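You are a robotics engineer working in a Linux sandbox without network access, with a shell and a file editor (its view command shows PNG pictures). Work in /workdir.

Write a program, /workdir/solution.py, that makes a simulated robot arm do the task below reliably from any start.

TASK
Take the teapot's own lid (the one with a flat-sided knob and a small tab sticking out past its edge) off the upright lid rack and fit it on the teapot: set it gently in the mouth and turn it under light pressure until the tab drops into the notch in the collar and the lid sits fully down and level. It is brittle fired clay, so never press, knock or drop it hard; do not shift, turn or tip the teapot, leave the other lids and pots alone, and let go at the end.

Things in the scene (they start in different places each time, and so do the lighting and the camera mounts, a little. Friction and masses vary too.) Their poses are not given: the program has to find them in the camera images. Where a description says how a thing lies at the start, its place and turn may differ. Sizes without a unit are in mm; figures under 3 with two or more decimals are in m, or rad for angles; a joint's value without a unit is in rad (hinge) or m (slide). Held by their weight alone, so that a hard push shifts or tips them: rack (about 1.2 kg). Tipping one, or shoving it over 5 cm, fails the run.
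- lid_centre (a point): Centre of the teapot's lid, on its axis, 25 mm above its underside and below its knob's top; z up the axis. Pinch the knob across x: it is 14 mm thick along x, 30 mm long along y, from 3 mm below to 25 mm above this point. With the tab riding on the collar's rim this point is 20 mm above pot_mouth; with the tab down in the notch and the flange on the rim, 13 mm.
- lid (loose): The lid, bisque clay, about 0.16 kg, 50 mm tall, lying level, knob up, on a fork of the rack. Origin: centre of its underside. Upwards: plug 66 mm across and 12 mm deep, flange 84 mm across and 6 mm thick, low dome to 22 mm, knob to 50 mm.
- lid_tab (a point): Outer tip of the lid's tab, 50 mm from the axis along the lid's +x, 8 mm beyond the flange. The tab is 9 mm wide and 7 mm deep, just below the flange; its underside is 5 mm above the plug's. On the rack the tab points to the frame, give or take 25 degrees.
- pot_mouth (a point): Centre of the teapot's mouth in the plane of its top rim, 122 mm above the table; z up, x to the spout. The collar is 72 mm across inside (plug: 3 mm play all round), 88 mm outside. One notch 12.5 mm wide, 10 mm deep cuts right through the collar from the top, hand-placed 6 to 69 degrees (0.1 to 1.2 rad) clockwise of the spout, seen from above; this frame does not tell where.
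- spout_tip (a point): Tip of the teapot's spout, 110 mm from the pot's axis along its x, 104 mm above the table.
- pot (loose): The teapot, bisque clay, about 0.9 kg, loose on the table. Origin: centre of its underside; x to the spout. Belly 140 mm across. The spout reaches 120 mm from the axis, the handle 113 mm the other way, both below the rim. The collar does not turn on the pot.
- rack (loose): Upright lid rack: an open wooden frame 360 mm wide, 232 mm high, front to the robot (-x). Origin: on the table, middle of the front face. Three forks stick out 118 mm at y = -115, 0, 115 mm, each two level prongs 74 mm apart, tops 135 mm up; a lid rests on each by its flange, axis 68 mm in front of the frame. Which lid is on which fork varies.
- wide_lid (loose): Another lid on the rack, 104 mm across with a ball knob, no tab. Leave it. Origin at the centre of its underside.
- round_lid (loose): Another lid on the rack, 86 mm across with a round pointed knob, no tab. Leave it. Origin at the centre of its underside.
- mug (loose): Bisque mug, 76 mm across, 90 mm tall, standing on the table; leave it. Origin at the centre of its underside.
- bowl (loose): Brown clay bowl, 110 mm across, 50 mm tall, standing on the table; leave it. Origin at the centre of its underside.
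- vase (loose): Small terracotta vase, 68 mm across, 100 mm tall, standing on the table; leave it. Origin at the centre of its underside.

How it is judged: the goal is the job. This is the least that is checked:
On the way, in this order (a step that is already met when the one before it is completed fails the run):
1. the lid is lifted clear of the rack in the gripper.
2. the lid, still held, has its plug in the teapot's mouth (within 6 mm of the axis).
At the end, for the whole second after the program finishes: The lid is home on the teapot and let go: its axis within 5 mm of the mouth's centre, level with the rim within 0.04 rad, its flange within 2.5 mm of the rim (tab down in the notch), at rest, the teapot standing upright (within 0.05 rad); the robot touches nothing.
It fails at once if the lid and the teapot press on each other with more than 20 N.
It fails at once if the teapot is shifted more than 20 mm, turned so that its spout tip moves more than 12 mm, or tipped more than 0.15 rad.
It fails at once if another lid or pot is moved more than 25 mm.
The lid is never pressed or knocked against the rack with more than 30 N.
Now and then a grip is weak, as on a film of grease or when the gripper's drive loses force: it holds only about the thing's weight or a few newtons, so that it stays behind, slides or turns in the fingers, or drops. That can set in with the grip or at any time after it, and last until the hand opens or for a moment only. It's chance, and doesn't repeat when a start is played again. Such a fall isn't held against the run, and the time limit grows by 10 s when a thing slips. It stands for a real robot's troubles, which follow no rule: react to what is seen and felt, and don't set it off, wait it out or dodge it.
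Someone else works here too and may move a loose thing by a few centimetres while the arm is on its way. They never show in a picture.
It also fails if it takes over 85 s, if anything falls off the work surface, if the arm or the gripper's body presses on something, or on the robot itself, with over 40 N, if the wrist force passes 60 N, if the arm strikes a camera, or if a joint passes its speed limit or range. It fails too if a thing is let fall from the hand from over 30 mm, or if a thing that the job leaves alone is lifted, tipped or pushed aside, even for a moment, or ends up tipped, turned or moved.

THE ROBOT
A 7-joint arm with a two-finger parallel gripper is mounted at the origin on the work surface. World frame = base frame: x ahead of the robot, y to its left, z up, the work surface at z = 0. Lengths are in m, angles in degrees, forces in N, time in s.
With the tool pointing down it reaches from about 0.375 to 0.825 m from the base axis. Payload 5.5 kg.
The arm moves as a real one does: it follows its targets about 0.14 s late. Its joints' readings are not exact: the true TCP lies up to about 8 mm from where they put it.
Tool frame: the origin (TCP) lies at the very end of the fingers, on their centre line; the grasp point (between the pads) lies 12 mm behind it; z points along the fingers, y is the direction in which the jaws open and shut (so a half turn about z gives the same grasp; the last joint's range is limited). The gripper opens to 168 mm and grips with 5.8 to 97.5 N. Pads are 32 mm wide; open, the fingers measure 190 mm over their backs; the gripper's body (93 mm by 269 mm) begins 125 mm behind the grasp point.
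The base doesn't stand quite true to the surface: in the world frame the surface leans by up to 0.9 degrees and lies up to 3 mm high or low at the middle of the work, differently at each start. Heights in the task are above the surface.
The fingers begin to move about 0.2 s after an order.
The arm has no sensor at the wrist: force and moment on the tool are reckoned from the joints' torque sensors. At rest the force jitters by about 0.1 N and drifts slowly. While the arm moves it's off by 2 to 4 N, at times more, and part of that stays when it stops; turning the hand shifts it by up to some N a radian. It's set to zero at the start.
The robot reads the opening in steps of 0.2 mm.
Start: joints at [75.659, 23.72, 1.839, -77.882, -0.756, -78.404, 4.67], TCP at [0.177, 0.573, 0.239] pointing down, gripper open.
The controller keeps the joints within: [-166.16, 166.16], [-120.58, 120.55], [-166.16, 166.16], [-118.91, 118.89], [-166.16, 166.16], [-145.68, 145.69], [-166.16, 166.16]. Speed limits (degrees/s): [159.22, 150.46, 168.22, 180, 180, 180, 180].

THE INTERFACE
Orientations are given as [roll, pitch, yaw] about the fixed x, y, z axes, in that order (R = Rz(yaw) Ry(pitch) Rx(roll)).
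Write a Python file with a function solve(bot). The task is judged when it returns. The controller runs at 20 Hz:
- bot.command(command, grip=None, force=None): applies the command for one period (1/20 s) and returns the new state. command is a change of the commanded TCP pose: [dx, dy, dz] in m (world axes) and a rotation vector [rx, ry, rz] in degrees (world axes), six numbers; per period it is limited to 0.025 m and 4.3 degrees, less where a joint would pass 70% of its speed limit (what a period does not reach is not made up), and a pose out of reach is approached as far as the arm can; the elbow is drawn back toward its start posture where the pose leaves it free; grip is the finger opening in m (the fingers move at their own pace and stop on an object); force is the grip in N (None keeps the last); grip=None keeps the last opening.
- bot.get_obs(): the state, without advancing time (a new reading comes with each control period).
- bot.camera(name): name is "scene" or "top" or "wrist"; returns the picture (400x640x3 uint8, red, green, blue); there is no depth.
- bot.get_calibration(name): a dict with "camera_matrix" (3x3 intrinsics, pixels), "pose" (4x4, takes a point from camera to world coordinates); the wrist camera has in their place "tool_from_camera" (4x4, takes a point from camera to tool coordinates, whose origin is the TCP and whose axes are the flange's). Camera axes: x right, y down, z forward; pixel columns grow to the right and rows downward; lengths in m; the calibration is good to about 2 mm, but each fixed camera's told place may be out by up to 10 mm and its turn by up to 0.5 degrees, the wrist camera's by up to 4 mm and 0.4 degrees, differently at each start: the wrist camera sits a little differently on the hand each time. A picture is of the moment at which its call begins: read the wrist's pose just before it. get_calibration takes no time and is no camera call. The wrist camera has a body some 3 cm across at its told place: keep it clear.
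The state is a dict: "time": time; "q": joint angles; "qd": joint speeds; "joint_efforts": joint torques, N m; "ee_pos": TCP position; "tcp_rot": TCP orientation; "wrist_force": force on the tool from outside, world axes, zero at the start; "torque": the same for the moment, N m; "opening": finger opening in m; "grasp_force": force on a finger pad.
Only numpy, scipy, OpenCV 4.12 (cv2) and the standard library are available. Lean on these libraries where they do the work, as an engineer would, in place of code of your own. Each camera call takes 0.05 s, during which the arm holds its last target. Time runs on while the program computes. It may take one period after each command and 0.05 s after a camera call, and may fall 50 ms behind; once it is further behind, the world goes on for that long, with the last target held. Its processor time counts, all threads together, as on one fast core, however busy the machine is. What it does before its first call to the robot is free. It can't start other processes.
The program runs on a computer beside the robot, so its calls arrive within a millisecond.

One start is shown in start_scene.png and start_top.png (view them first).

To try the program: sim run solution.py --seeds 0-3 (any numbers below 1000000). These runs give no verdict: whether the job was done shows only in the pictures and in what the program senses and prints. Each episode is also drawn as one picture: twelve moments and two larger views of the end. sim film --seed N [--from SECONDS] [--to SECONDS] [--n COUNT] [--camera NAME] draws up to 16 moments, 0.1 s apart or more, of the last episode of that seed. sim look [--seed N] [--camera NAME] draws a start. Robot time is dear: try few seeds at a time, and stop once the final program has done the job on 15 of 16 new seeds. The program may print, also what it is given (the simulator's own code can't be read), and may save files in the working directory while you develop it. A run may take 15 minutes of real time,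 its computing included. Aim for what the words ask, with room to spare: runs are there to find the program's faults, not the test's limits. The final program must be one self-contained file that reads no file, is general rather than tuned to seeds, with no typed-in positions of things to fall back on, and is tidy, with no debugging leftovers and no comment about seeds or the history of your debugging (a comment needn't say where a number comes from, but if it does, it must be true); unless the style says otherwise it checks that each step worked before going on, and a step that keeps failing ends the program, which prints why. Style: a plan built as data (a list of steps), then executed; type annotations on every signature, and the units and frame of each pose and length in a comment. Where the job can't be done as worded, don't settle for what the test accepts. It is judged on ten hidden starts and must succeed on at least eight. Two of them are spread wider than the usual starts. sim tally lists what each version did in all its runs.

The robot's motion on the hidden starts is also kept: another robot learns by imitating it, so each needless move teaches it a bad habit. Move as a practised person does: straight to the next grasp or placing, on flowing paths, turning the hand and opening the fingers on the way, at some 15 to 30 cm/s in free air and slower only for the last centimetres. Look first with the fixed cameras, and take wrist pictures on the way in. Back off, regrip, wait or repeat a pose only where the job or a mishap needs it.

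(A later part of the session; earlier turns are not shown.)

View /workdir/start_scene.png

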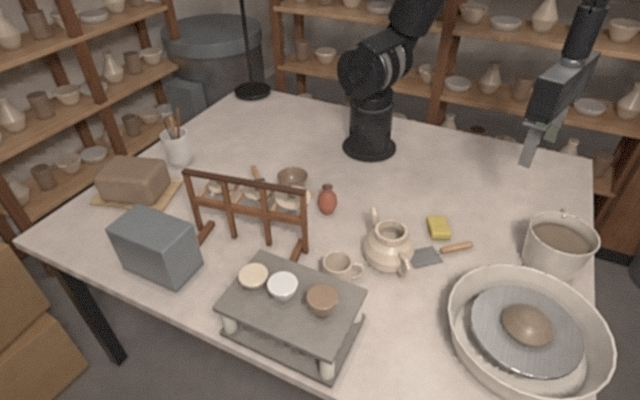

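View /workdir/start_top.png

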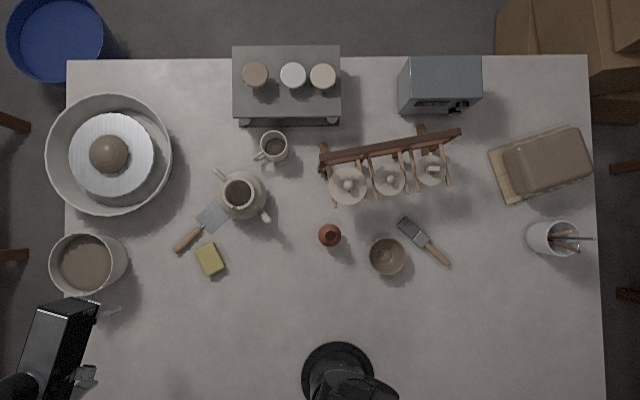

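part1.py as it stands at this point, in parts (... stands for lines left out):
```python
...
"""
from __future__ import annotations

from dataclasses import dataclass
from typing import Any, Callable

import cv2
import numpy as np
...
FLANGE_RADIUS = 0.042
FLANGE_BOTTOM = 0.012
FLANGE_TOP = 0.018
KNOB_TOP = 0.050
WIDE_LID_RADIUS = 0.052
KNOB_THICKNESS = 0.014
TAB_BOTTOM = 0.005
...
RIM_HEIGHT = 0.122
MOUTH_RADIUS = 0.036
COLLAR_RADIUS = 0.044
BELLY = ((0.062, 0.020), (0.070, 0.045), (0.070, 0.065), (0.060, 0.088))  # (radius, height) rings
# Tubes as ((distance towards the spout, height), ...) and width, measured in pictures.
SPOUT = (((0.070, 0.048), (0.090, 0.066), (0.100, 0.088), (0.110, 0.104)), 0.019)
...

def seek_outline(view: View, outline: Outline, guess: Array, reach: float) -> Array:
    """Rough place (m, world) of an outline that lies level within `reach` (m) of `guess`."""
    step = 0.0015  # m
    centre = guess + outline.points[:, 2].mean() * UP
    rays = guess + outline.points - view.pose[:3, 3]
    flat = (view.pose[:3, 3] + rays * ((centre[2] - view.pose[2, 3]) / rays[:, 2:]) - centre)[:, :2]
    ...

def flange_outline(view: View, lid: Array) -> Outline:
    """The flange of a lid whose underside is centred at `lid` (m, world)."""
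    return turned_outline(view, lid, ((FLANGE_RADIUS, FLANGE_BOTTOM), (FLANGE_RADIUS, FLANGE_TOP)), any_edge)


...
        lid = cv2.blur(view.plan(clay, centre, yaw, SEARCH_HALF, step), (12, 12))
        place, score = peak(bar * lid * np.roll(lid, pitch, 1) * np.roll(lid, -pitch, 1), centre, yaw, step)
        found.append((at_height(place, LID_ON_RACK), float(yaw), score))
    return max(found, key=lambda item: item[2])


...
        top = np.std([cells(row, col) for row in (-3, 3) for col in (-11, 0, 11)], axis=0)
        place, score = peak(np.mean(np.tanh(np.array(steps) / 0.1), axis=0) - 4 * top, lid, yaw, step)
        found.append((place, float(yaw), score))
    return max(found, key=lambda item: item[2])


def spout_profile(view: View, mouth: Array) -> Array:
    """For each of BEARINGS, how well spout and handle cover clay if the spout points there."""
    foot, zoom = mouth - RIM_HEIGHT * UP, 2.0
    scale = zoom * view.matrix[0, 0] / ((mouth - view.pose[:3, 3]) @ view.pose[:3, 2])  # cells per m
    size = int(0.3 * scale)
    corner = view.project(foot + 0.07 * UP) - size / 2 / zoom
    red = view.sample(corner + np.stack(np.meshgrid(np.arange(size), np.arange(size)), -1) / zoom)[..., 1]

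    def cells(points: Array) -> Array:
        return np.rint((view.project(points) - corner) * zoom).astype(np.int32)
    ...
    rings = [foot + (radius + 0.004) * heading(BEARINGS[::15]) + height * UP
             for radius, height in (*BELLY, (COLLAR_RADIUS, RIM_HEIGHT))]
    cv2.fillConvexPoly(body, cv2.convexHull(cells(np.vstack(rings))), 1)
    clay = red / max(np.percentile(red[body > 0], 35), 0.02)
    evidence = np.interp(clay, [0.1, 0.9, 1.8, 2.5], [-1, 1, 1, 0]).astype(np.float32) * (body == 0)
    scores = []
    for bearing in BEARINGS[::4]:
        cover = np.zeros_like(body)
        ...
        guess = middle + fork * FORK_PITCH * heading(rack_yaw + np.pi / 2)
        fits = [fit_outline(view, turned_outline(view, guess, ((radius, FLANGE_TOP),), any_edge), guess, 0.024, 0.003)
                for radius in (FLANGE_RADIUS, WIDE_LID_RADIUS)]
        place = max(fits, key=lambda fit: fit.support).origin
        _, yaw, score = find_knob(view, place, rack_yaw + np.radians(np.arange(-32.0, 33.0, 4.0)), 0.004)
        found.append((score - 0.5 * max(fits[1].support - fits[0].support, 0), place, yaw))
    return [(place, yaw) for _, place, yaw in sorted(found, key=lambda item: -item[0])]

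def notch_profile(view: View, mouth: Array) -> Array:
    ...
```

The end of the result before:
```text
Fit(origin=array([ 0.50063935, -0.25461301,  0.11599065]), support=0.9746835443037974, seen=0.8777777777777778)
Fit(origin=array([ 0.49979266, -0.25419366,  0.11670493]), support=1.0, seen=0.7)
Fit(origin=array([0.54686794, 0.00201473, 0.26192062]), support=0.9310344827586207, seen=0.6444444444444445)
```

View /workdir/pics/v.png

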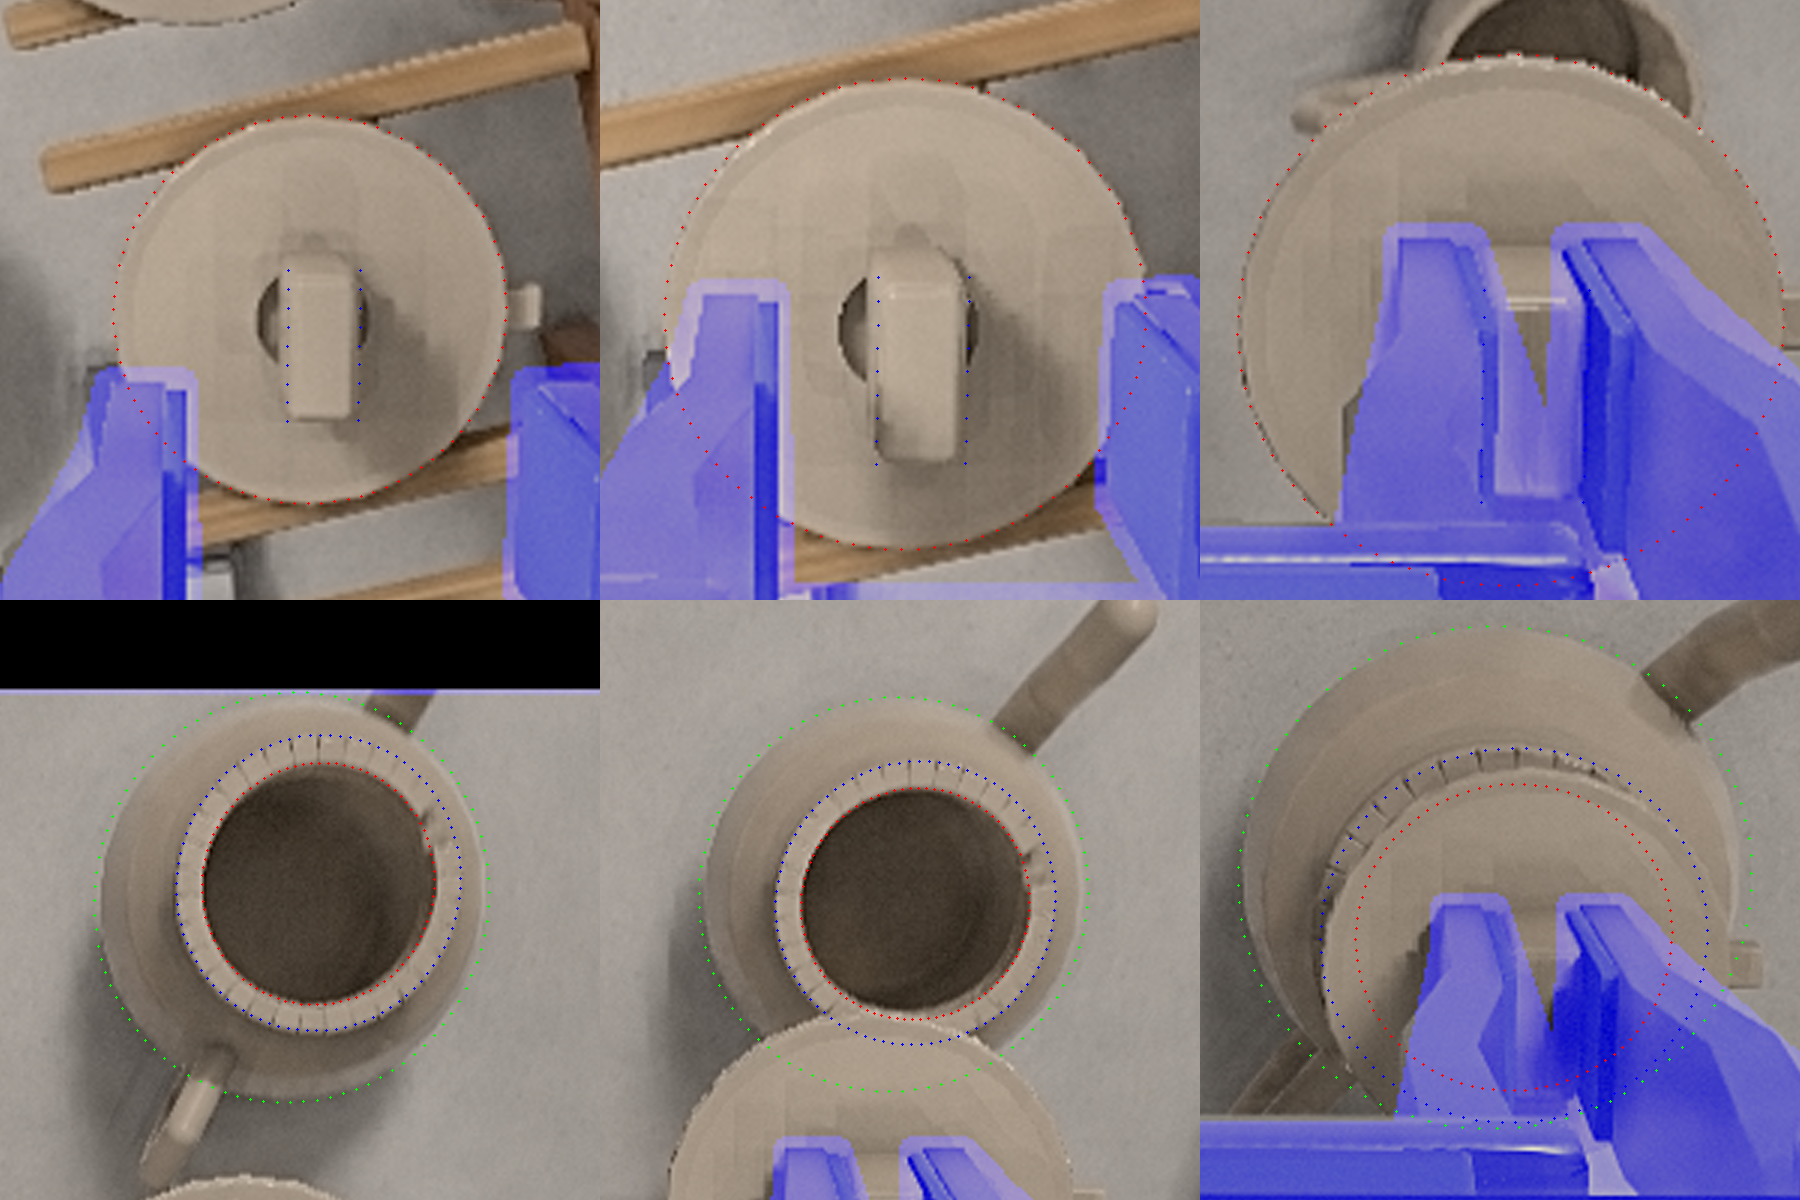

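```bash
cd /workdir; python3 - <<'E'
s=open("part1.py").read()
s=s.replace("from dataclasses import dataclass\n","from dataclasses import dataclass\nfrom operator import attrgetter, itemgetter\n")
s=s.replace("key=lambda item: item[2]","key=itemgetter(2)").replace("key=lambda fit: fit.support",'key=attrgetter("support")').replace("key=lambda item: -item[0]","key=itemgetter(0), reverse=True")
s=s.replace("((FLANGE_RADIUS, FLANGE_BOTTOM), (FLANGE_RADIUS, FLANGE_TOP)), any_edge","FLANGE, any_edge")
s=s.replace("KNOB_TOP = 0.050\n","FLANGE = ((0.0418, 0.015),)  # (radius, height) of the rounded edge as it shows in pictures\nKNOB_TOP = 0.050\n")
s=s.replace("BELLY = ((0.062, 0.020), (0.070, 0.045), (0.070, 0.065), (0.060, 0.088))","BELLY = ((0.061, 0.020), (0.069, 0.045), (0.069, 0.060), (0.058, 0.085))")
s=s.replace('''    foot, zoom = mouth - RIM_HEIGHT * UP, 2.0
    scale = zoom * view.matrix[0, 0] / ((mouth - view.pose[:3, 3]) @ view.pose[:3, 2])  # cells per m
    size = int(0.3 * scale)
    corner = view.project(foot + 0.07 * UP) - size / 2 / zoom
    red = view.sample(corner + np.stack(np.meshgrid(np.arange(size), np.arange(size)), -1) / zoom)[..., 1]
''','''    foot, scale, size = mouth - RIM_HEIGHT * UP, 600.0, 190  # m; cells per m; cells
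    zoom = scale * ((foot + 0.07 * UP - view.pose[:3, 3]) @ view.pose[:3, 2]) / view.matrix[0, 0]
    corner = view.project(foot + 0.07 * UP) - size / 2 / zoom
    pixels = (corner + np.stack(np.meshgrid(np.arange(size), np.arange(size)), -1) / zoom).astype(np.float32)
    red, clear = view.sample(pixels)[..., 1], cv2.remap(view.clear, pixels, None, cv2.INTER_NEAREST) > 0
''').replace("red[body > 0], 35","red[(body > 0) & clear], 35").replace("* (body == 0)\n","* ((body == 0) & clear)\n")
s=s.replace('''def spout_profile''','''def knob_yaw(view: View, lid: Array, rough: float) -> float:
    """The yaw near `rough` at which the knob's long edges line up best, for a lid at `lid` (m, world)."""
    yaws = rough + np.radians(np.arange(-14.0, 15.0))
    light = np.ascontiguousarray(view.image[..., 0])
    sharpness = []
    for yaw in yaws:
        section = view.plan(light, lid + KNOB_TOP * UP, yaw, (0.011, 0.013), 0.0005).mean(axis=1)
        sharpness.append(np.sum(np.diff(section) ** 2))
    return float(yaws[np.argmax(gaussian_filter1d(sharpness, 1.5))])


def tab_side(view: View, lid: Array, yaw: float) -> float:
    """`yaw` or its opposite, whichever side of the lid at `lid` (m, world) shows the tab."""
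    evidence = []
    for side in (yaw, yaw + np.pi):
        angles = side + np.radians(np.arange(-24.0, 25.0))
        points = lid + FLANGE_BOTTOM * UP + np.linspace(0.045, 0.049, 4)[:, None] * heading(angles)[:, None]
        arc = uniform_filter1d(view.sample(view.project(points)).mean(axis=1), 7, axis=0)
        before, after = arc[12:-12] - arc[:-24], arc[12:-12] - arc[24:]
        bump = np.sqrt(np.maximum(before * after, 0))[6:-6]
        evidence.append(any_edge(bump).max() if view.sees(points[18:-18]).mean() > 0.7 else 1.0)
    return yaw if evidence[0] >= evidence[1] else float(wrap(yaw + np.pi))


def find_loose_lid(view: View, near: Array) -> tuple[Array, float, float]:
    """An upright lid with a flat knob at any height within 0.2 m of `near` (m, world).

    Returns its place (m, world), its tab's bearing and a score, which is 0 if there is none.
    """
    found = [(near, 0.0, 0.0)]
    for height in np.arange(0.0, 0.15, 0.02):
        masked = view
        for _ in range(3):
            centre = at_height(near, height)
            guess = seek_outline(masked, flange_outline(view, centre), centre, 0.2)
            masked = masked.behind(lid_body(guess, 0.0))
            fit = fit_outline(view, flange_outline(view, guess), guess, 0.004, 0.012)
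            if fit.support > 0.6 and fit.seen > 0.6:
                _, yaw, score = find_knob(view, fit.origin, np.radians(np.arange(0.0, 180.0, 6.0)), 0.005)
                found.append((fit.origin, yaw, score * fit.support))
    place, yaw, score = max(found, key=itemgetter(2))
    return place, tab_side(view, place, knob_yaw(view, place, yaw)), score


def spout_profile''')
s=s.replace("    step = 0.0015  # m\n","    step = 0.0015 if reach < 0.1 else 0.002  # m\n")
open("part1.py","w").write(s)

s=open("part2.py").read()
s=s[:s.index("# ---------------------------------------------------------------------------- what is known")]
s=s.replace("GRIP_HEIGHT = 0.027","GRIP_HEIGHT = 0.030")
s=s.replace('''        self.history = self.history[-8:] + [(self.time, self.target.copy())]
''','''        self.history = self.history[-8:] + [(self.time, self.target.copy())]
        self.forces = self.forces[-11:] + [np.array(self.state["wrist_force"])]
''').replace('''        self.grip, self.force =''','''        self.forces = [np.array(self.state["wrist_force"])]  # N, world: the latest readings
        self.velocity = np.zeros(4)  # of the target, m/s and rad/s
        self.grip, self.force =''').replace('''        self.trim += trim
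''','''        self.velocity = change / max(self.time - self.history[-1][0] + PERIOD, PERIOD)
''').replace('''        self.trim = np.zeros(3)  # m, world: added to the target to cancel the arm's standing error
''','').replace('''    def fixed_view''','''    def brake(self) -> None:
        """Come smoothly to rest from whatever movement is under way."""
        velocity = self.velocity
        periods = int(max(np.linalg.norm(velocity[:3]) / 1.2, abs(velocity[3]) / 6.0) / PERIOD)
        for left in range(periods, 0, -1):
            self.move(self.target + velocity * PERIOD * left / (periods + 1))

    def fixed_view''')
s=s.replace("watch: Callable[[], bool] | None = None, gate: float = 0.0, end_speed: float = 0.015) -> None:",
"watch: Callable[[], bool] | None = None, check: Callable[[], None] | None = None,\n          gate: float = 0.0, end_speed: float = 0.015) -> None:")
s=s.replace('''the path points at it.
''','''the path points at it.
    `check` is called every period and raises a Mishap if something has gone wrong.
''')
s+='''
# ---------------------------------------------------------------------------- what is known

class Teapot:
    """What the pictures have shown of the teapot. Places are in m, world; bearings in rad."""

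    def __init__(self, top: View, scene: View) -> None:
        mouth, score = find_teapot(top)
        if score < 0.1:
            raise Mishap("no teapot in the top picture")
        self.mouth = fit_outline(top, mouth_outline(top, mouth), mouth, 0.008, 0.003).origin
        self.seen = -np.inf  # s, when the wrist camera last placed it
        profile = notch_profile(top, self.mouth)
        from_side = seek_outline(scene, mouth_outline(scene, self.mouth), self.mouth, 0.05)
        notch_beside = np.max([np.roll(profile, degrees) for degrees in range(2, 74)], axis=0)
        # Evidence at BEARINGS.
        self.spout_votes = (spout_profile(top, self.mouth) + 0.5 * spout_profile(scene, from_side)
                            + np.clip(notch_beside, 0, 0.2))
        self.notch_sum, self.notch_weight = 0.5 * profile, np.full(360, 0.5)

    def notch_range(self) -> tuple[float, float]:
        """The lowest and highest bearing at which the notch can lie, going by the spout."""
        spout = float(BEARINGS[np.argmax(self.spout_votes)])
        return spout - NOTCH_RANGE[1] - 0.12, spout - NOTCH_RANGE[0] + 0.12

    def notch(self) -> tuple[float, bool]:
        """The notch's likeliest bearing, within notch_range(), and whether it has been seen."""
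        low, high = self.notch_range()
        bearings = np.arange(low - 0.05, high + 0.05, np.radians(1.0))
        profile = np.interp(bearings, BEARINGS, self.notch_sum / self.notch_weight, period=2 * np.pi)
        if profile.max() < 0.035:
            return (low + high) / 2, False
        near = np.abs(bearings - bearings[np.argmax(profile)]) < 0.16
        return float(np.average(bearings, weights=near * np.maximum(profile - 0.5 * profile.max(), 0))), True

    def look(self, view: View, time: float) -> None:
        """Take in a wrist picture: the mouth if it shows, else the belly round the carried lid."""
        outline = mouth_outline(view, self.mouth)
        if view.sees(self.mouth + outline.points).mean() > 0.5:
            fit = fit_outline(view, outline, seek_outline(view, outline, self.mouth, 0.05), 0.003, 0.004)
            print(f"{time:.2f} mouth {fit.origin.round(4)} sup {fit.support:.2f} seen {fit.seen:.2f}")  #DBG
            if fit.support > 0.6 and fit.seen > 0.55:
                self.place(fit.origin, time)
                profile = notch_profile(view, self.mouth)
                steep = (view.pose[2, 3] - self.mouth[2]) / np.linalg.norm(view.pose[:3, 3] - self.mouth)
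                self.notch_sum += steep ** 8 * np.nan_to_num(profile)
                self.notch_weight += steep ** 8 * np.isfinite(profile)
                self.spout_votes += spout_profile(view, self.mouth)
                print(f"     notch {np.nan_to_num(profile).argmax()} {np.nan_to_num(profile).max():.3f} w {steep**8:.2f} -> {np.degrees(self.notch()[0]) % 360:.1f} {self.notch()[1]} spout {self.spout_votes.argmax()}")  #DBG
                return
        outline = belly_outline(view, self.mouth)
        if np.linalg.norm((view.pose[:3, 3] - self.mouth)[:2]) < 0.16:
            guess = seek_outline(view, outline, self.mouth, 0.05)
            fit = fit_outline(view, belly_outline(view, guess), guess, 0.003, 0.001)
            print(f"{time:.2f}    belly {((fit.origin - self.mouth) * 1e3).round(1)} sup {fit.support:.2f} seen {fit.seen:.2f}")  #DBG
            if fit.support > 0.5 and fit.seen > 0.4:
                miss = (fit.origin - self.mouth) * [1, 1, 0]
                self.place(self.mouth + miss * (1.0 if np.linalg.norm(miss) > 0.004 else 0.15), time)

    def place(self, mouth: Array, time: float) -> None:
        """Accept a new place for the mouth; a pot that was moved may have been turned too."""
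        if np.linalg.norm((mouth - self.mouth)[:2]) > (0.012 if np.isfinite(self.seen) else 0.025):
            self.spout_votes *= 0.1
            self.notch_sum *= 0.1
            self.notch_weight *= 0.1
        self.mouth, self.seen = mouth, time


class Job:
    """The robot and what it knows. Places are in m, world unless marked; angles in rad."""

    def __init__(self, robot: Robot) -> None:
        self.robot = robot
        self.home = robot.target.copy()  # hand pose at the start, out of the top camera's way
        self.pot: Teapot
        self.rack, self.rack_yaw = np.zeros(3), 0.0  # the middle fork's lid, and the rack's yaw
        self.lid, self.tab = np.zeros(3), 0.0  # centre of the lid's underside, and the tab's bearing
        self.lid_seen = -np.inf  # s
        self.holding = False
        self.held = np.zeros(3)  # m, tool: centre of the held lid's underside
        self.tab_in_hand = 0.0  # the held tab's bearing less the hand's yaw
        self.sense = 1.0  # +1 to turn the lid home anticlockwise, -1 clockwise
        self.tare = np.zeros(3)  # N, world: the force reading just before the lid touched the pot
        self.riding = 0.0  # height of the lid's underside with the tab on the rim

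    def see_free_lid(self, view: View) -> None:
        """Update the lying lid's pose from a wrist picture."""
        outline = flange_outline(view, self.lid)
        if view.sees(self.lid + outline.points).mean() < 0.45:
            return
        guess = seek_outline(view, outline, self.lid, 0.05)
        fit = fit_outline(view, flange_outline(view, guess), guess, 0.003, 0.005)
        knob = fit.origin + KNOB_TOP * UP + 0.016 * heading(BEARINGS[::30])
        if fit.support < 0.6 or fit.seen < 0.45 or view.sees(knob).mean() < 0.7:
            return
        _, tab, score = find_knob(view, fit.origin, self.tab + np.radians(np.arange(-30.0, 31.0, 5.0)), 0.003)
        tab = knob_yaw(view, fit.origin, tab)
        print(f"{self.robot.time:.2f} lid {fit.origin.round(4)} sup {fit.support:.2f} seen {fit.seen:.2f} tab {np.degrees(tab):.1f} knob {score:.2f}")  #DBG
        if score > 0.4:
            self.tab += (0.4 if self.robot.time - self.lid_seen < 1.0 else 1.0) * (tab - self.tab)
            self.lid, self.lid_seen = fit.origin, self.robot.time

    def see_held_lid(self, view: View) -> None:
        """Update where the lid sits in the hand from a wrist picture."""
        guess = self.robot.to_world(self.held)
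        fit = fit_outline(view, flange_outline(view, guess), guess, 0.005, 0.005)
        print(f"{self.robot.time:.2f} held {(self.robot.to_tool(fit.origin)*1e3).round(1)} sup {fit.support:.2f} open {self.robot.state['opening']:.4f} F {self.robot.state['grasp_force']:.1f}")  #DBG
        if fit.support > 0.55:
            slip = self.robot.to_tool(fit.origin) - self.held
            self.held += slip * (1.0 if np.linalg.norm(slip) > 0.0025 else 0.35)

    def held_lid(self) -> Array:
        """Centre of the held lid's underside."""
        return self.robot.to_world(self.held)

    def check_hold(self) -> None:
        """Raise a Mishap if the knob is no longer between the fingers."""
        if self.robot.state["opening"] < KNOB_THICKNESS - 0.004:
            self.holding = False
            raise Mishap("the lid slipped out of the fingers")
        self.lid, self.tab = self.held_lid(), self.robot.pose[3] + self.tab_in_hand

    def hand_over(self, place: Array, yaw: float) -> Array:
        """The hand pose with this yaw that puts the held lid's underside at `place`."""
        offset = self.held[0] * heading(yaw) + self.held[1] * heading(yaw - np.pi / 2) - self.held[2] * UP
        return np.append(place - offset, yaw)


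def bearing(point: Array) -> float:
    """Bearing of a point (m, world) from the robot's base."""
    return float(np.arctan2(point[1], point[0]))


def reachable_yaw(yaw: float, point: Array) -> float:
    """The yaw, give or take whole turns, nearest the middle of the wrist's range over `point` (m, world)."""
    return bearing(point) + float(wrap(yaw - bearing(point)))


def choose_grip(job: Job) -> float:
    """The tab's bearing less the hand's yaw, for the better of the two grips on the knob.

    The better one leaves the wrist room to find the notch, lets the wrist camera face the
    teapot on the way there, and needs little turning.
    """
    notch, seen = job.pot.notch()
    travel = bearing(job.pot.mouth - job.lid)

    def cost(tab_in_hand: float) -> float:
        take = reachable_yaw(job.tab - tab_in_hand, job.lid)
        put = reachable_yaw(notch - tab_in_hand, job.pot.mouth)
        strain = (max(abs(take - bearing(job.lid)) + 0.1 - WRIST_RANGE, 0)
                  + max(abs(put - bearing(job.pot.mouth)) + (0.25 if seen else 0.65) - WRIST_RANGE, 0))
        blind = max(abs(wrap(put - travel)) - np.radians(100), 0)
        return 50 * strain + 3 * blind + abs(put - take) + 0.3 * abs(take - job.robot.target[3])

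    return min((-np.pi / 2, np.pi / 2), key=cost)


# ---------------------------------------------------------------------------- steps

LEAD = np.radians(12.0)  # the tab is set down this far short of the notch
TOUCH = 2.6  # N above the tare that count as a touch
PRESSURE = 3.5  # N above the tare, held while turning


def survey(job: Job) -> None:
    """Find the teapot, its notch and the lid with the fixed cameras."""
    robot = job.robot
    robot.align_wrist_camera()
    top, scene = robot.fixed_view("top"), robot.fixed_view("scene")
    job.pot = Teapot(top, scene)
    job.rack, job.rack_yaw, score = find_rack(top)
    if score < 0.05:
        raise Mishap("no rack with lids in the top picture")
    job.lid, job.tab = find_own_lid(top, job.rack, job.rack_yaw)[0]
    print("survey", job.pot.mouth.round(4), "spout", job.pot.spout_votes.argmax(), "notch", np.degrees(job.pot.notch()[0]) % 360, job.pot.notch()[1], "lid", job.lid.round(4), np.degrees(job.tab), "mount", robot.mount[:3, 3].round(4))  #DBG


def search(job: Job) -> None:
    """After a mishap: open the hand and find the lid again, from nearby if possible."""
    robot = job.robot
    robot.grip, robot.force, job.holding, job.lid_seen = OPEN, GRIP_FORCE, False, -np.inf
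    for _ in range(8):
        robot.move(robot.target, touching=True)
    here = robot.target
    behind = np.append(at_height(job.lid - 0.07 * heading(here[3]), CRUISE_HEIGHT), here[3])
    for vantage in (np.append(at_height(here, max(here[2], job.lid[2] + 0.085)), here[3]), behind, job.home):
        start = robot.target
        if np.linalg.norm(vantage[:3] - start[:3]) > 0.01:
            far = np.linalg.norm(vantage[:2] - start[:2]) > 0.01
            vias = [at_height(start, CRUISE_HEIGHT + 0.01), at_height(vantage, CRUISE_HEIGHT)] if far else []
            glide(robot, route(start, vias, vantage, (0.05, 0.0)), end_speed=0.06)
        view = robot.fixed_view("top") if vantage is job.home else robot.wrist_view()
        lid, tab, score = find_loose_lid(view, job.lid)
        print(f"{robot.time:.2f} search {lid.round(4)} tab {np.degrees(tab):.0f} score {score:.2f}")  #DBG
        if score > 0.45:
            job.lid, job.tab = lid, tab
            return
    raise Mishap("the lid is nowhere to be seen knob up")


def reach(job: Job) -> None:
    """Bring the open fingers down round the knob, refining its place on the way."""
    robot = job.robot
    job.tab_in_hand = choose_grip(job)

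    def aim() -> Array:
        return np.append(job.lid + GRIP_HEIGHT * UP, reachable_yaw(job.tab - job.tab_in_hand, job.lid))

    def watch() -> bool:
        view = robot.wrist_view()
        job.pot.look(view, robot.time)
        job.see_free_lid(view)
        return robot.time - job.lid_seen < 0.9

    start, end = robot.target, aim()
    span = float(np.linalg.norm(start[:2] - end[:2]))
    if span < 0.02:
        vias = [at_height(end, max(start[2], end[2] + 0.05)), end[:3] + 0.02 * UP]
    else:
        above, back = at_height(end, CRUISE_HEIGHT), heading(bearing(start - end))
        vias = [at_height(start[:3] - 0.2 * max(span - 0.3, 0) * back, CRUISE_HEIGHT),
                above + min(0.16, span / 2) * back, above - 0.01 * UP, end[:3] + 0.02 * UP]
    glide(robot, route(start, vias, end, (0.0, 0.10)), aim, watch, gate=0.035)


def grip(job: Job) -> None:
    """Pinch the knob."""
    robot = job.robot
    robot.grip = 0.0
    for _ in range(16):
        robot.move(robot.target, touching=True)
        if robot.state["grasp_force"] > 0.6 * robot.force:
            break
    if abs(robot.state["opening"] - KNOB_THICKNESS) > 0.003:
        raise Mishap("the fingers did not close on the knob")
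    job.held, job.holding = robot.to_tool(job.lid) * [1, 0, 1], True


def carry(job: Job) -> None:
    """Lift the lid clear and bring it to just above the mouth, its tab a little short of the notch."""
    robot, pot = job.robot, job.pot
    start = robot.target
    put = reachable_yaw(pot.notch()[0] - job.tab_in_hand, pot.mouth)
    job.sense = 1.0 if put > start[3] else -1.0

    def aim() -> Array:
        notch, seen = pot.notch()
        tab = notch - job.sense * LEAD if seen else pot.notch_range()[int(job.sense < 0)]
        yaw = np.clip(put + wrap(tab - job.tab_in_hand - put) - bearing(pot.mouth), -WRIST_RANGE, WRIST_RANGE)
        return job.hand_over(pot.mouth + 0.004 * UP, bearing(pot.mouth) + yaw)

    def watch() -> bool:
        view = robot.wrist_view()
        job.see_held_lid(view)
        pot.look(view.behind(lid_body(job.held_lid(), robot.pose[3] + job.tab_in_hand)), robot.time)
        return robot.time - pot.seen < 2.0

    end = aim()
    travel, span = bearing(end - start), float(np.linalg.norm(end[:2] - start[:2]))
    # The last stretch is flown with the wrist camera facing the mouth, which the lid hides from above.
    arrival = end[3] + np.clip(wrap(travel - end[3]), -np.pi / 2, np.pi / 2) * (span > 0.1)
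    vias = [start[:3] + 0.05 * UP, at_height(start, CRUISE_HEIGHT + 0.005),
            at_height(start[:3] + min(0.1, span / 3) * heading(travel), CRUISE_HEIGHT),
            at_height(end[:3] - 0.14 * heading(arrival), CRUISE_HEIGHT), at_height(end, CRUISE_HEIGHT - 0.01),
            end[:3] + 0.03 * UP]
    glide(robot, route(start, vias, end, (0.04, 0.08)), aim, watch, job.check_hold, gate=0.012, end_speed=0.007)


def feel(job: Job, sink: float, turn: float) -> float:
    """One period of lowering (m/s) and turning (rad/s) the lid about its axis, yielding sideways.

    Returns how hard (N) the lid then presses down.
    """
    robot = job.robot
    side = (np.mean(robot.forces[-3:], axis=0) - job.tare) * [1, 1, 0]
    give = 0.0006 * side * max(1 - 2.0 / max(np.linalg.norm(side), 1e-6), 0)  # m/s
    swing = job.hand_over(np.zeros(3), robot.target[3] + turn * PERIOD) - job.hand_over(np.zeros(3), robot.target[3])
    robot.move(robot.target + swing + PERIOD * np.append(give - sink * UP, 0.0), touching=True)
    job.check_hold()
    print(f"  feel {robot.time:.2f} tgt {(robot.target[2]-robot.pose[2])*1e3:.2f} d {(job.pot.mouth - job.held_lid())[2]*1e3:.2f} off {((job.held_lid()-job.pot.mouth)[:2]*1e3).round(1)} tab {np.degrees(wrap(job.tab - job.pot.notch()[0])):.1f} F {(robot.forces[-1]-job.tare).round(1)} Mz {robot.state['torque'][2]:.2f}")  #DBG
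    return float(robot.forces[-1][2] - job.tare[2])


def ease(job: Job, preload: float) -> None:
    """Drop the target's lead over the arm, but for `preload` (m), so that the push stops growing."""
    robot = job.robot
    robot.move(np.append(at_height(robot.target, robot.pose[2] - preload), robot.target[3]), touching=True)


def set_down(job: Job) -> None:
    """Lower the plug into the mouth until the tab touches the rim."""
    robot, pot = job.robot, job.pot
    job.tare = np.median(robot.forces[-6:], axis=0)
    for period in range(120):
        depth = pot.mouth[2] - job.held_lid()[2]  # m, of the plug below the rim
        if period % 5 == 4:
            job.see_held_lid(robot.wrist_view())
        if feel(job, 0.007 if depth < TAB_BOTTOM - 0.003 else 0.0045, 0.0) > TOUCH:
            break
        job.tare += 0.1 * (np.median(robot.forces[-8:-2], axis=0) - job.tare)
        if depth > FLANGE_BOTTOM + 0.006:
            raise Mishap("the lid met no rim")
    ease(job, 0.0003)
    job.riding = job.held_lid()[2]
    print(f"TOUCH depth {(pot.mouth[2] - job.riding) * 1e3:.1f}")  #DBG
    if pot.mouth[2] - job.riding < 0.0012:
        raise Mishap("the plug landed on the rim")


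def turn_home(job: Job) -> None:
    """Turn the lid under light pressure until the tab drops, and follow it down."""
    robot, pot = job.robot, job.pot
    if pot.mouth[2] - job.riding > FLANGE_BOTTOM - 0.0015:
        return  # the tab went straight into the notch
    notch, seen = pot.notch()
    low, high = pot.notch_range()
    press, unloaded, reversals = PRESSURE, 0, 0
    for period in range(700):
        sunk = job.riding - job.held_lid()[2]
        if sunk > TAB_DEPTH - 0.0017 and press > TOUCH + 0.5:
            ease(job, -0.0002)
            print(f"SEATED sunk {sunk * 1e3:.1f}")  #DBG
            return
        if sunk > TAB_DEPTH + 0.005:
            raise Mishap("the lid met no seat")
        tab = notch + wrap(job.tab - notch)
        wrist = job.sense * (robot.target[3] - bearing(pot.mouth))
        if wrist > WRIST_RANGE + 0.1 or (tab > high + 0.05 if job.sense > 0 else tab < low - 0.05):
            job.sense, reversals = -job.sense, reversals + 1
            if reversals == 2:
                break
        # The lid turns only while the rim bears the tab, so it stops by itself over the notch.
        unloaded = unloaded + 1 if press < 1.5 else 0
        rate = np.radians(9.0 if seen and abs(tab - notch) < 0.3 else 12.0) * np.clip((press - 0.8) / 1.4, 0, 1)
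        sink = 0.0005 * (PRESSURE - press) + min(0.001 * unloaded, 0.005)
        if sunk > TAB_DEPTH - 0.0025:
            sink = min(sink, 0.0035)
        elif sunk > 0.0015 and press > 1.5:
            rate *= 0.3
        press = feel(job, sink, job.sense * rate * (sunk < TAB_DEPTH - 0.0017))
        if period % 6 == 5 and (unloaded == 0 or sunk > 0.002):
            job.see_held_lid(robot.wrist_view())
    job.holding = False  # a fresh grip may give the wrist the room it lacks
    raise Mishap("the tab found no notch")


def let_go(job: Job) -> None:
    """Open the fingers, rise, and see that the lid has stayed home."""
    robot = job.robot
    seat = job.held_lid()
    robot.grip, job.holding = OPEN, False
    for _ in range(20):
        robot.move(robot.target, touching=True)
        if robot.state["opening"] > KNOB_THICKNESS + 0.008:
            break
    glide(robot, route(robot.target, [], robot.target + [0, 0, 0.07, 0], (0.0, 0.0)), end_speed=0.06)
    view = robot.wrist_view()
    fit = fit_outline(view, flange_outline(view, seat), seat, 0.005, 0.005)
    knob, _, score = find_knob(view, fit.origin, np.array([job.tab]), 0.005)
    print(f"END lid-seat {((fit.origin - seat) * 1e3).round(1)} sup {fit.support:.2f} lid-mouth {((fit.origin - job.pot.mouth) * 1e3).round(1)} knob along tab {(knob - fit.origin) @ heading(job.tab) * 1e3:.1f} {score:.2f} side {np.degrees(wrap(tab_side(view, fit.origin, job.tab) - job.tab)):.0f}")  #DBG


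# ---------------------------------------------------------------------------- the plan

@dataclass(frozen=True)
class Step:
    """One step of the plan. It checks its own result and raises a Mishap if it did not work."""

    name: str
    run: Callable[[Job], None]
    then: str | None  # the next step
    if_held: str  # where to go on after a mishap with the lid still in the hand
    if_not_held: str  # and without it
    tries: int  # mishaps of this step after which the program gives up


PLAN = [
    Step("survey", survey, "reach", "survey", "survey", 2),
    Step("reach", reach, "grip", "search", "search", 3),
    Step("grip", grip, "carry", "search", "search", 4),
    Step("carry", carry, "set down", "carry", "search", 4),
    Step("set down", set_down, "turn home", "carry", "search", 3),
    Step("turn home", turn_home, "let go", "carry", "search", 3),
    Step("let go", let_go, None, "search", "search", 2),
    Step("search", search, "reach", "search", "search", 2),
]


def solve(bot: Any) -> None:
    """Run the plan."""
    job = Job(Robot(bot))
    steps = {step.name: step for step in PLAN}
    mishaps = dict.fromkeys(steps, 0)
    name: str | None = PLAN[0].name
    while name:
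        step = steps[name]
        try:
            step.run(job)
            name = step.then
        except Mishap as mishap:
            job.robot.brake()
            mishaps[name] += 1
            print(f"{job.robot.time:.1f} s, {name}: {mishap}")
            if mishaps[name] >= step.tries:
                print(f"Giving up: '{name}' failed {step.tries} times.")
                return
            name = step.if_held if job.holding else step.if_not_held
    print(f"The lid is home after {job.robot.time:.1f} s.")
'''
s=s.replace('''for axis in path.T]) + blend * shift)
''','''for axis in path.T]) + blend * shift)
        if check:
            check()
''')
open("part2.py","w").write(s)
E
cat > mk.sh <<'E'
cat part1.py part2.py > sol.py; cat sol.py wrap.py > dev.py; grep -v '#DBG' sol.py > solution.py
E
sh mk.sh; sim run dev.py --seeds 3-6 > out.txt; grep -v -E "feel|held" out.txt
```

```text
seed 3: ran (25.77 s, 0.07 s of it while the program computed)
  peaks (forces smoothed over 0.04 s; joint_speed as a share of its limit): {'wrist_N': 11.75, 'joint_speed': 0.29}
  printed:
    LOG ccf207
    survey [0.5727 0.2809 0.1211] spout 172 notch 164.51944337415867 True lid [ 0.4817 -0.0632  0.1228] 16.000000000000004 mount [ 0.0684 -0.0249 -0.2356]
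    2.27 mouth [0.5742 0.2944 0.1235] sup 0.92 seen 0.54
    2.48 mouth [0.5743 0.2929 0.1278] sup 0.99 seen 1.00
         notch 165 0.650 w 0.36 -> 164.7 True spout 172
    2.67 mouth [0.5746 0.2913 0.1296] sup 0.97 seen 1.00
         notch 165 0.675 w 0.24 -> 164.9 True spout 172
    2.88 lid [ 0.4856 -0.0514  0.1217] sup 0.97 seen 1.00 tab 14.0 knob 0.97
    3.08 lid [ 0.486  -0.0518  0.122 ] sup 0.94 seen 1.00 tab 16.0 knob 0.96
    3.27 lid [ 0.486  -0.052   0.1216] sup 0.91 seen 0.90 tab 16.8 knob 0.96
    3.48 lid [ 0.4859 -0.0524  0.122 ] sup 0.85 seen 0.83 tab 18.6 knob 0.92
    3.67 lid [ 0.4858 -0.0534  0.1242] sup 0.91 seen 0.76 tab 12.8 knob 0.29
    6.33 mouth [0.5754 0.291  0.1282] sup 0.96 seen 1.00
         notch 165 0.343 w 0.27 -> 164.9 True spout 172
    6.53 mouth [0.575  0.2917 0.1273] sup 0.92 seen 1.00
         notch 165 0.416 w 0.41 -> 164.9 True spout 172
    6.72 mouth [0.5747 0.2921 0.1267] sup 0.93 seen 1.00
         notch 165 0.439 w 0.58 -> 164.8 True spout 172
    6.92 mouth [0.5744 0.2925 0.1258] sup 0.91 seen 1.00
         notch 165 0.430 w 0.77 -> 164.7 True spout 172
    7.12 mouth [0.574  0.2927 0.1253] sup 0.89 seen 1.00
         notch 164 0.498 w 0.91 -> 164.5 True spout 172
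    7.33 mouth [0.5737 0.2931 0.1229] sup 0.77 seen 1.00
         notch 164 0.443 w 0.99 -> 164.4 True spout 172
    7.53 mouth [0.5733 0.2926 0.1232] sup 0.84 seen 0.64
         notch 164 0.457 w 0.97 -> 164.2 True spout 172
    7.72    belly [2.1 1.7 0. ] sup 0.86 seen 0.56
    7.92    belly [1.8 1.2 0. ] sup 0.83 seen 0.53
    8.12    belly [ 1.6  0.7 -0.2] sup 0.78 seen 0.56
    8.32    belly [ 1.3  0.8 -0.1] sup 0.77 seen 0.58
    8.53    belly [ 1.1  0.5 -0.1] sup 0.77 seen 0.59
    8.72    belly [-0.9 -0.8  0.1] sup 0.77 seen 0.63
    8.93    belly [1.2 0.6 0.1] sup 0.83 seen 0.60
    TOUCH depth 4.5
    SEATED sunk 5.3
    END lid-seat [-0.4  0.3 -1.4] sup 1.00 lid-mouth [ -0.6   0.3 -11.2] knob along tab 1.0 0.91 side 0
    The lid is home after 24.4 s.
seed 4: ran (22.38 s, 0.08 s of it while the program computed)
  peaks (forces smoothed over 0.04 s; joint_speed as a share of its limit): {'wrist_N': 12.26, 'joint_speed': 0.47}
  printed:
    LOG 4c9258
    survey [0.5929 0.2803 0.1213] spout 232 notch 220.48694797136585 True lid [ 0.5005 -0.292   0.124 ] -29.000000000000004 mount [ 0.0697 -0.0249 -0.2401]
    1.88 mouth [0.6015 0.2879 0.1219] sup 0.95 seen 0.42
    3.88 lid [ 0.513  -0.2941  0.1284] sup 0.95 seen 0.83 tab -32.0 knob 0.79
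    4.08 lid [ 0.5126 -0.2935  0.1306] sup 0.89 seen 0.81 tab -32.0 knob 0.81
    4.28 lid [ 0.5124 -0.2936  0.1303] sup 0.87 seen 0.70 tab -22.0 knob 0.32
    4.48 lid [ 0.5121 -0.2931  0.1314] sup 0.91 seen 0.52 tab -34.0 knob -0.13
    4.68 lid [ 0.5123 -0.2933  0.1307] sup 0.86 seen 0.49 tab -28.0 knob -0.01
    4.88 lid [ 0.5125 -0.2937  0.1292] sup 0.84 seen 0.48 tab -34.0 knob -0.10
    7.43 mouth [0.6019 0.2855 0.123 ] sup 0.94 seen 0.54
    7.63 mouth [0.6021 0.2837 0.127 ] sup 0.96 seen 1.00
         notch 224 0.289 w 0.32 -> 222.4 True spout 232
    7.83 mouth [0.6018 0.2832 0.1283] sup 0.97 seen 1.00
         notch 224 0.292 w 0.46 -> 222.9 True spout 232
    8.03 mouth [0.6017 0.2834 0.1281] sup 0.96 seen 1.00
         notch 225 0.211 w 0.64 -> 223.3 True spout 232
    8.23 mouth [0.6013 0.2834 0.1281] sup 0.94 seen 1.00
         notch 220 0.110 w 0.79 -> 222.7 True spout 232
    8.43 mouth [0.6012 0.2833 0.128 ] sup 0.91 seen 0.60
         notch 324 0.010 w 0.87 -> 222.7 True spout 232
    8.63    belly [-0.2 -2.1 -0.3] sup 0.44 seen 0.58
    8.83    belly [-0.8 -0.2  0. ] sup 0.69 seen 0.57
    9.03    belly [-0.5 -0.4 -0. ] sup 0.67 seen 0.60
    9.23    belly [-0.4  0.   0.2] sup 0.73 seen 0.62
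    9.43    belly [-0.2  0.2  0.1] sup 0.69 seen 0.64
    9.63    belly [-0.2  0.1  0.2] sup 0.69 seen 0.64
    9.83    belly [-0.2 -0.1  0.2] sup 0.63 seen 0.66
    TOUCH depth 1.2
    11.2 s, set down: the plug landed on the rim
    11.28    belly [-0.5 -0.5  0.1] sup 0.64 seen 0.66
    11.48    belly [-0.5 -0.4  0.2] sup 0.59 seen 0.66
    11.68    belly [-0.2  0.5  0.1] sup 0.71 seen 0.61
    11.88    belly [-0.5  0.5  0.1] sup 0.67 seen 0.57
    12.08    belly [-0.1  0.6  0.1] sup 0.66 seen 0.56
    12.28    belly [0.7 1.2 0. ] sup 0.67 seen 0.57
    12.48 mouth [0.6008 0.2836 0.1267] sup 0.98 seen 0.52
    12.48    belly [-1.  -0.3 -0.1] sup 0.65 seen 0.63
    12.68 mouth [0.6005 0.2838 0.126 ] sup 0.94 seen 0.88
         notch 225 0.059 w 0.98 -> 222.8 True spout 232
    12.88 mouth [0.6005 0.2839 0.1255] sup 0.89 seen 1.00
         notch 224 0.090 w 0.97 -> 223.0 True spout 232
    13.08 mouth [0.6005 0.2841 0.1258] sup 0.93 seen 1.00
         notch 224 0.075 w 0.96 -> 223.1 True spout 232
    13.28 mouth [0.6005 0.2839 0.125 ] sup 0.86 seen 1.00
         notch 224 0.080 w 0.97 -> 223.2 True spout 232
    13.48 mouth [0.6006 0.2835 0.125 ] sup 0.97 seen 0.69
         notch 278 0.017 w 0.97 -> 223.2 True spout 232
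    13.68    belly [1.  1.1 0. ] sup 0.67 seen 0.60
    13.88    belly [-0.4 -0.6 -0. ] sup 0.77 seen 0.59
    14.08    belly [-0.3 -0.9  0.1] sup 0.73 seen 0.61
    14.28    belly [-0.1 -0.6  0.2] sup 0.57 seen 0.62
    14.48    belly [-0.4 -0.9 -0. ] sup 0.72 seen 0.63
    14.68    belly [ 0.1 -0.9 -0.1] sup 0.67 seen 0.64
    14.88    belly [-0.1 -0.5 -0. ] sup 0.60 seen 0.64
    TOUCH depth 3.3
    SEATED sunk 6.9
    END lid-seat [-0.1  0.7  0.6] sup 0.96 lid-mouth [ 1.3  0.2 -9.7] knob along tab -0.0 0.90 side -180
    The lid is home after 21.0 s.
seed 5: ran (14.62 s, 0.07 s of it while the program computed)
  peaks (forces smoothed over 0.04 s; joint_speed as a share of its limit): {'wrist_N': 5.49, 'joint_speed': 0.3}
  printed:
    LOG de8d96
    survey [0.4765 0.2216 0.1209] spout 96 notch 31.251336684716275 True lid [ 0.5097 -0.0597  0.1225] -1.9999999999999996 mount [ 0.0659 -0.0261 -0.2393]
    1.68 mouth [0.4789 0.2277 0.1216] sup 0.93 seen 0.67
         notch 31 0.224 w 0.32 -> 31.0 True spout 96
    1.88 mouth [0.4787 0.2282 0.1236] sup 0.95 seen 0.93
         notch 31 0.215 w 0.47 -> 31.0 True spout 96
    2.08 mouth [0.4789 0.2285 0.1256] sup 0.97 seen 1.00
         notch 31 0.257 w 0.64 -> 31.1 True spout 96
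    2.27 mouth [0.4795 0.2282 0.1265] sup 0.97 seen 1.00
         notch 31 0.332 w 0.76 -> 31.3 True spout 96
    2.48 mouth [0.4801 0.2278 0.1271] sup 0.91 seen 1.00
         notch 31 0.308 w 0.79 -> 31.3 True spout 96
    2.67    belly [ 1.8 -1.7  0.1] sup 0.71 seen 0.58
    2.88    belly [ 2.9 -1.4 -0. ] sup 0.75 seen 0.36
    3.08 lid [ 0.5176 -0.0569  0.1251] sup 0.96 seen 0.79 tab -1.0 knob 0.94
    3.27 lid [ 0.5179 -0.0573  0.1253] sup 0.95 seen 0.82 tab -1.0 knob 0.92
    3.48 lid [ 0.5178 -0.0573  0.1252] sup 0.97 seen 0.74 tab -1.0 knob 0.93
    3.67 lid [ 0.5175 -0.0574  0.1255] sup 1.00 seen 0.59 tab -2.0 knob 0.90
    6.03    belly [ 2.  -1.4  0. ] sup 0.76 seen 0.47
    6.22 mouth [0.4802 0.2276 0.1272] sup 0.91 seen 0.84
         notch 32 0.378 w 0.87 -> 31.4 True spout 96
    6.42 mouth [0.4797 0.2282 0.1253] sup 0.84 seen 1.00
         notch 31 0.389 w 0.97 -> 31.5 True spout 96
    6.62 mouth [0.479  0.2282 0.1248] sup 0.94 seen 0.53
    6.62    belly [0.  1.6 0.2] sup 0.64 seen 0.64
    6.83    belly [-0.3  1.4 -0.1] sup 0.81 seen 0.58
    7.03    belly [-0.5  1.  -0.1] sup 0.81 seen 0.59
    7.22    belly [-0.5  0.8 -0. ] sup 0.75 seen 0.62
    7.42    belly [-0.5  0.3 -0. ] sup 0.74 seen 0.63
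    7.62    belly [-0.3  0.8 -0. ] sup 0.65 seen 0.63
    7.83    belly [-0.1  0.7  0.1] sup 0.67 seen 0.63
    TOUCH depth 4.6
    SEATED sunk 6.9
    END lid-seat [0.4 0.2 0.4] sup 0.97 lid-mouth [  0.5   0.  -11.1] knob along tab -1.0 0.91 side 0
    The lid is home after 13.3 s.
seed 6: ran (17.17 s, 0.07 s of it while the program computed)
  peaks (forces smoothed over 0.04 s; joint_speed as a share of its limit): {'wrist_N': 5.86, 'joint_speed': 0.3}
  printed:
    LOG 132e28
    survey [0.3997 0.4066 0.1216] spout 200 notch 141.17482826416804 True lid [ 0.5072 -0.1278  0.1226] -12.000000000000002 mount [ 0.0689 -0.0261 -0.2342]
    0.88 mouth [0.4034 0.413  0.1236] sup 0.97 seen 1.00
         notch 139 0.890 w 0.23 -> 139.4 True spout 200
    1.07 mouth [0.403  0.4139 0.1249] sup 0.98 seen 1.00
         notch 139 0.685 w 0.41 -> 139.4 True spout 200
    1.27 mouth [0.4029 0.4145 0.1261] sup 0.96 seen 1.00
         notch 140 0.532 w 0.63 -> 139.7 True spout 200
    1.48 mouth [0.403  0.4147 0.1271] sup 0.92 seen 0.82
         notch 140 0.319 w 0.83 -> 140.0 True spout 200
    1.68 mouth [0.4032 0.4149 0.1287] sup 0.96 seen 0.88
         notch 140 0.149 w 0.89 -> 140.0 True spout 200
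    1.88 mouth [0.4036 0.4147 0.1296] sup 0.92 seen 1.00
         notch 140 0.151 w 0.79 -> 140.0 True spout 200
    2.08 mouth [0.4041 0.4144 0.1304] sup 0.91 seen 1.00
         notch 139 0.092 w 0.58 -> 140.0 True spout 200
    2.27 mouth [0.4046 0.4138 0.1315] sup 0.92 seen 1.00
         notch 358 0.031 w 0.37 -> 140.1 True spout 200
    3.27 lid [ 0.5153 -0.1224  0.1264] sup 0.89 seen 0.89 tab -6.0 knob 0.89
    3.48 lid [ 0.5155 -0.1227  0.1285] sup 0.94 seen 1.00 tab -6.0 knob 0.86
    3.67 lid [ 0.5156 -0.1234  0.1295] sup 0.89 seen 0.90 tab -5.0 knob 0.89
    3.88 lid [ 0.5154 -0.1238  0.1296] sup 0.99 seen 0.84 tab -5.6 knob 0.84
    4.08 lid [ 0.5151 -0.124   0.1292] sup 0.97 seen 0.77 tab -6.6 knob 0.42
    4.28 lid [ 0.5149 -0.1243  0.1296] sup 0.97 seen 0.69 tab -10.0 knob -0.26
    4.47 lid [ 0.5148 -0.1242  0.1295] sup 0.96 seen 0.56 tab -5.0 knob -0.17
    7.58 mouth [0.4052 0.4132 0.1308] sup 0.94 seen 1.00
         notch 0 0.023 w 0.38 -> 140.1 True spout 200
    7.78 mouth [0.4048 0.4135 0.1306] sup 0.92 seen 1.00
         notch 140 0.052 w 0.60 -> 140.1 True spout 200
    7.97 mouth [0.4042 0.4139 0.1298] sup 0.93 seen 1.00
         notch 140 0.094 w 0.81 -> 140.0 True spout 200
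    8.18 mouth [0.4038 0.4138 0.1298] sup 1.00 seen 0.63
         notch 140 0.199 w 0.92 -> 140.0 True spout 200
    8.38    belly [-0.1  0.8  0.1] sup 0.72 seen 0.56
    8.57    belly [ 0.9  1.4 -0.2] sup 0.77 seen 0.53
    8.78    belly [-1.5 -0.2 -0.1] sup 0.78 seen 0.56
    8.97    belly [-1.  -0.   0.1] sup 0.65 seen 0.57
    9.18    belly [-0.6 -0.2 -0. ] sup 0.71 seen 0.62
    9.38    belly [-0.8 -0.2 -0.3] sup 0.68 seen 0.66
    9.57    belly [-0.3 -0.1  0. ] sup 0.72 seen 0.67
    TOUCH depth 6.8
    SEATED sunk 6.2
    END lid-seat [-1.1 -0.1 -0.7] sup 0.82 lid-mouth [ -0.6   0.7 -13.8] knob along tab 1.0 0.68 side 0
    The lid is home after 15.8 s.
seed 3 drawn, picture: /workdir/pics/film_9_3.png
seed 4 drawn, picture: /workdir/pics/film_9_4.png
seed 5 drawn, picture: /workdir/pics/film_9_5.png
seed 6 drawn, picture: /workdir/pics/film_9_6.png
4 run
```

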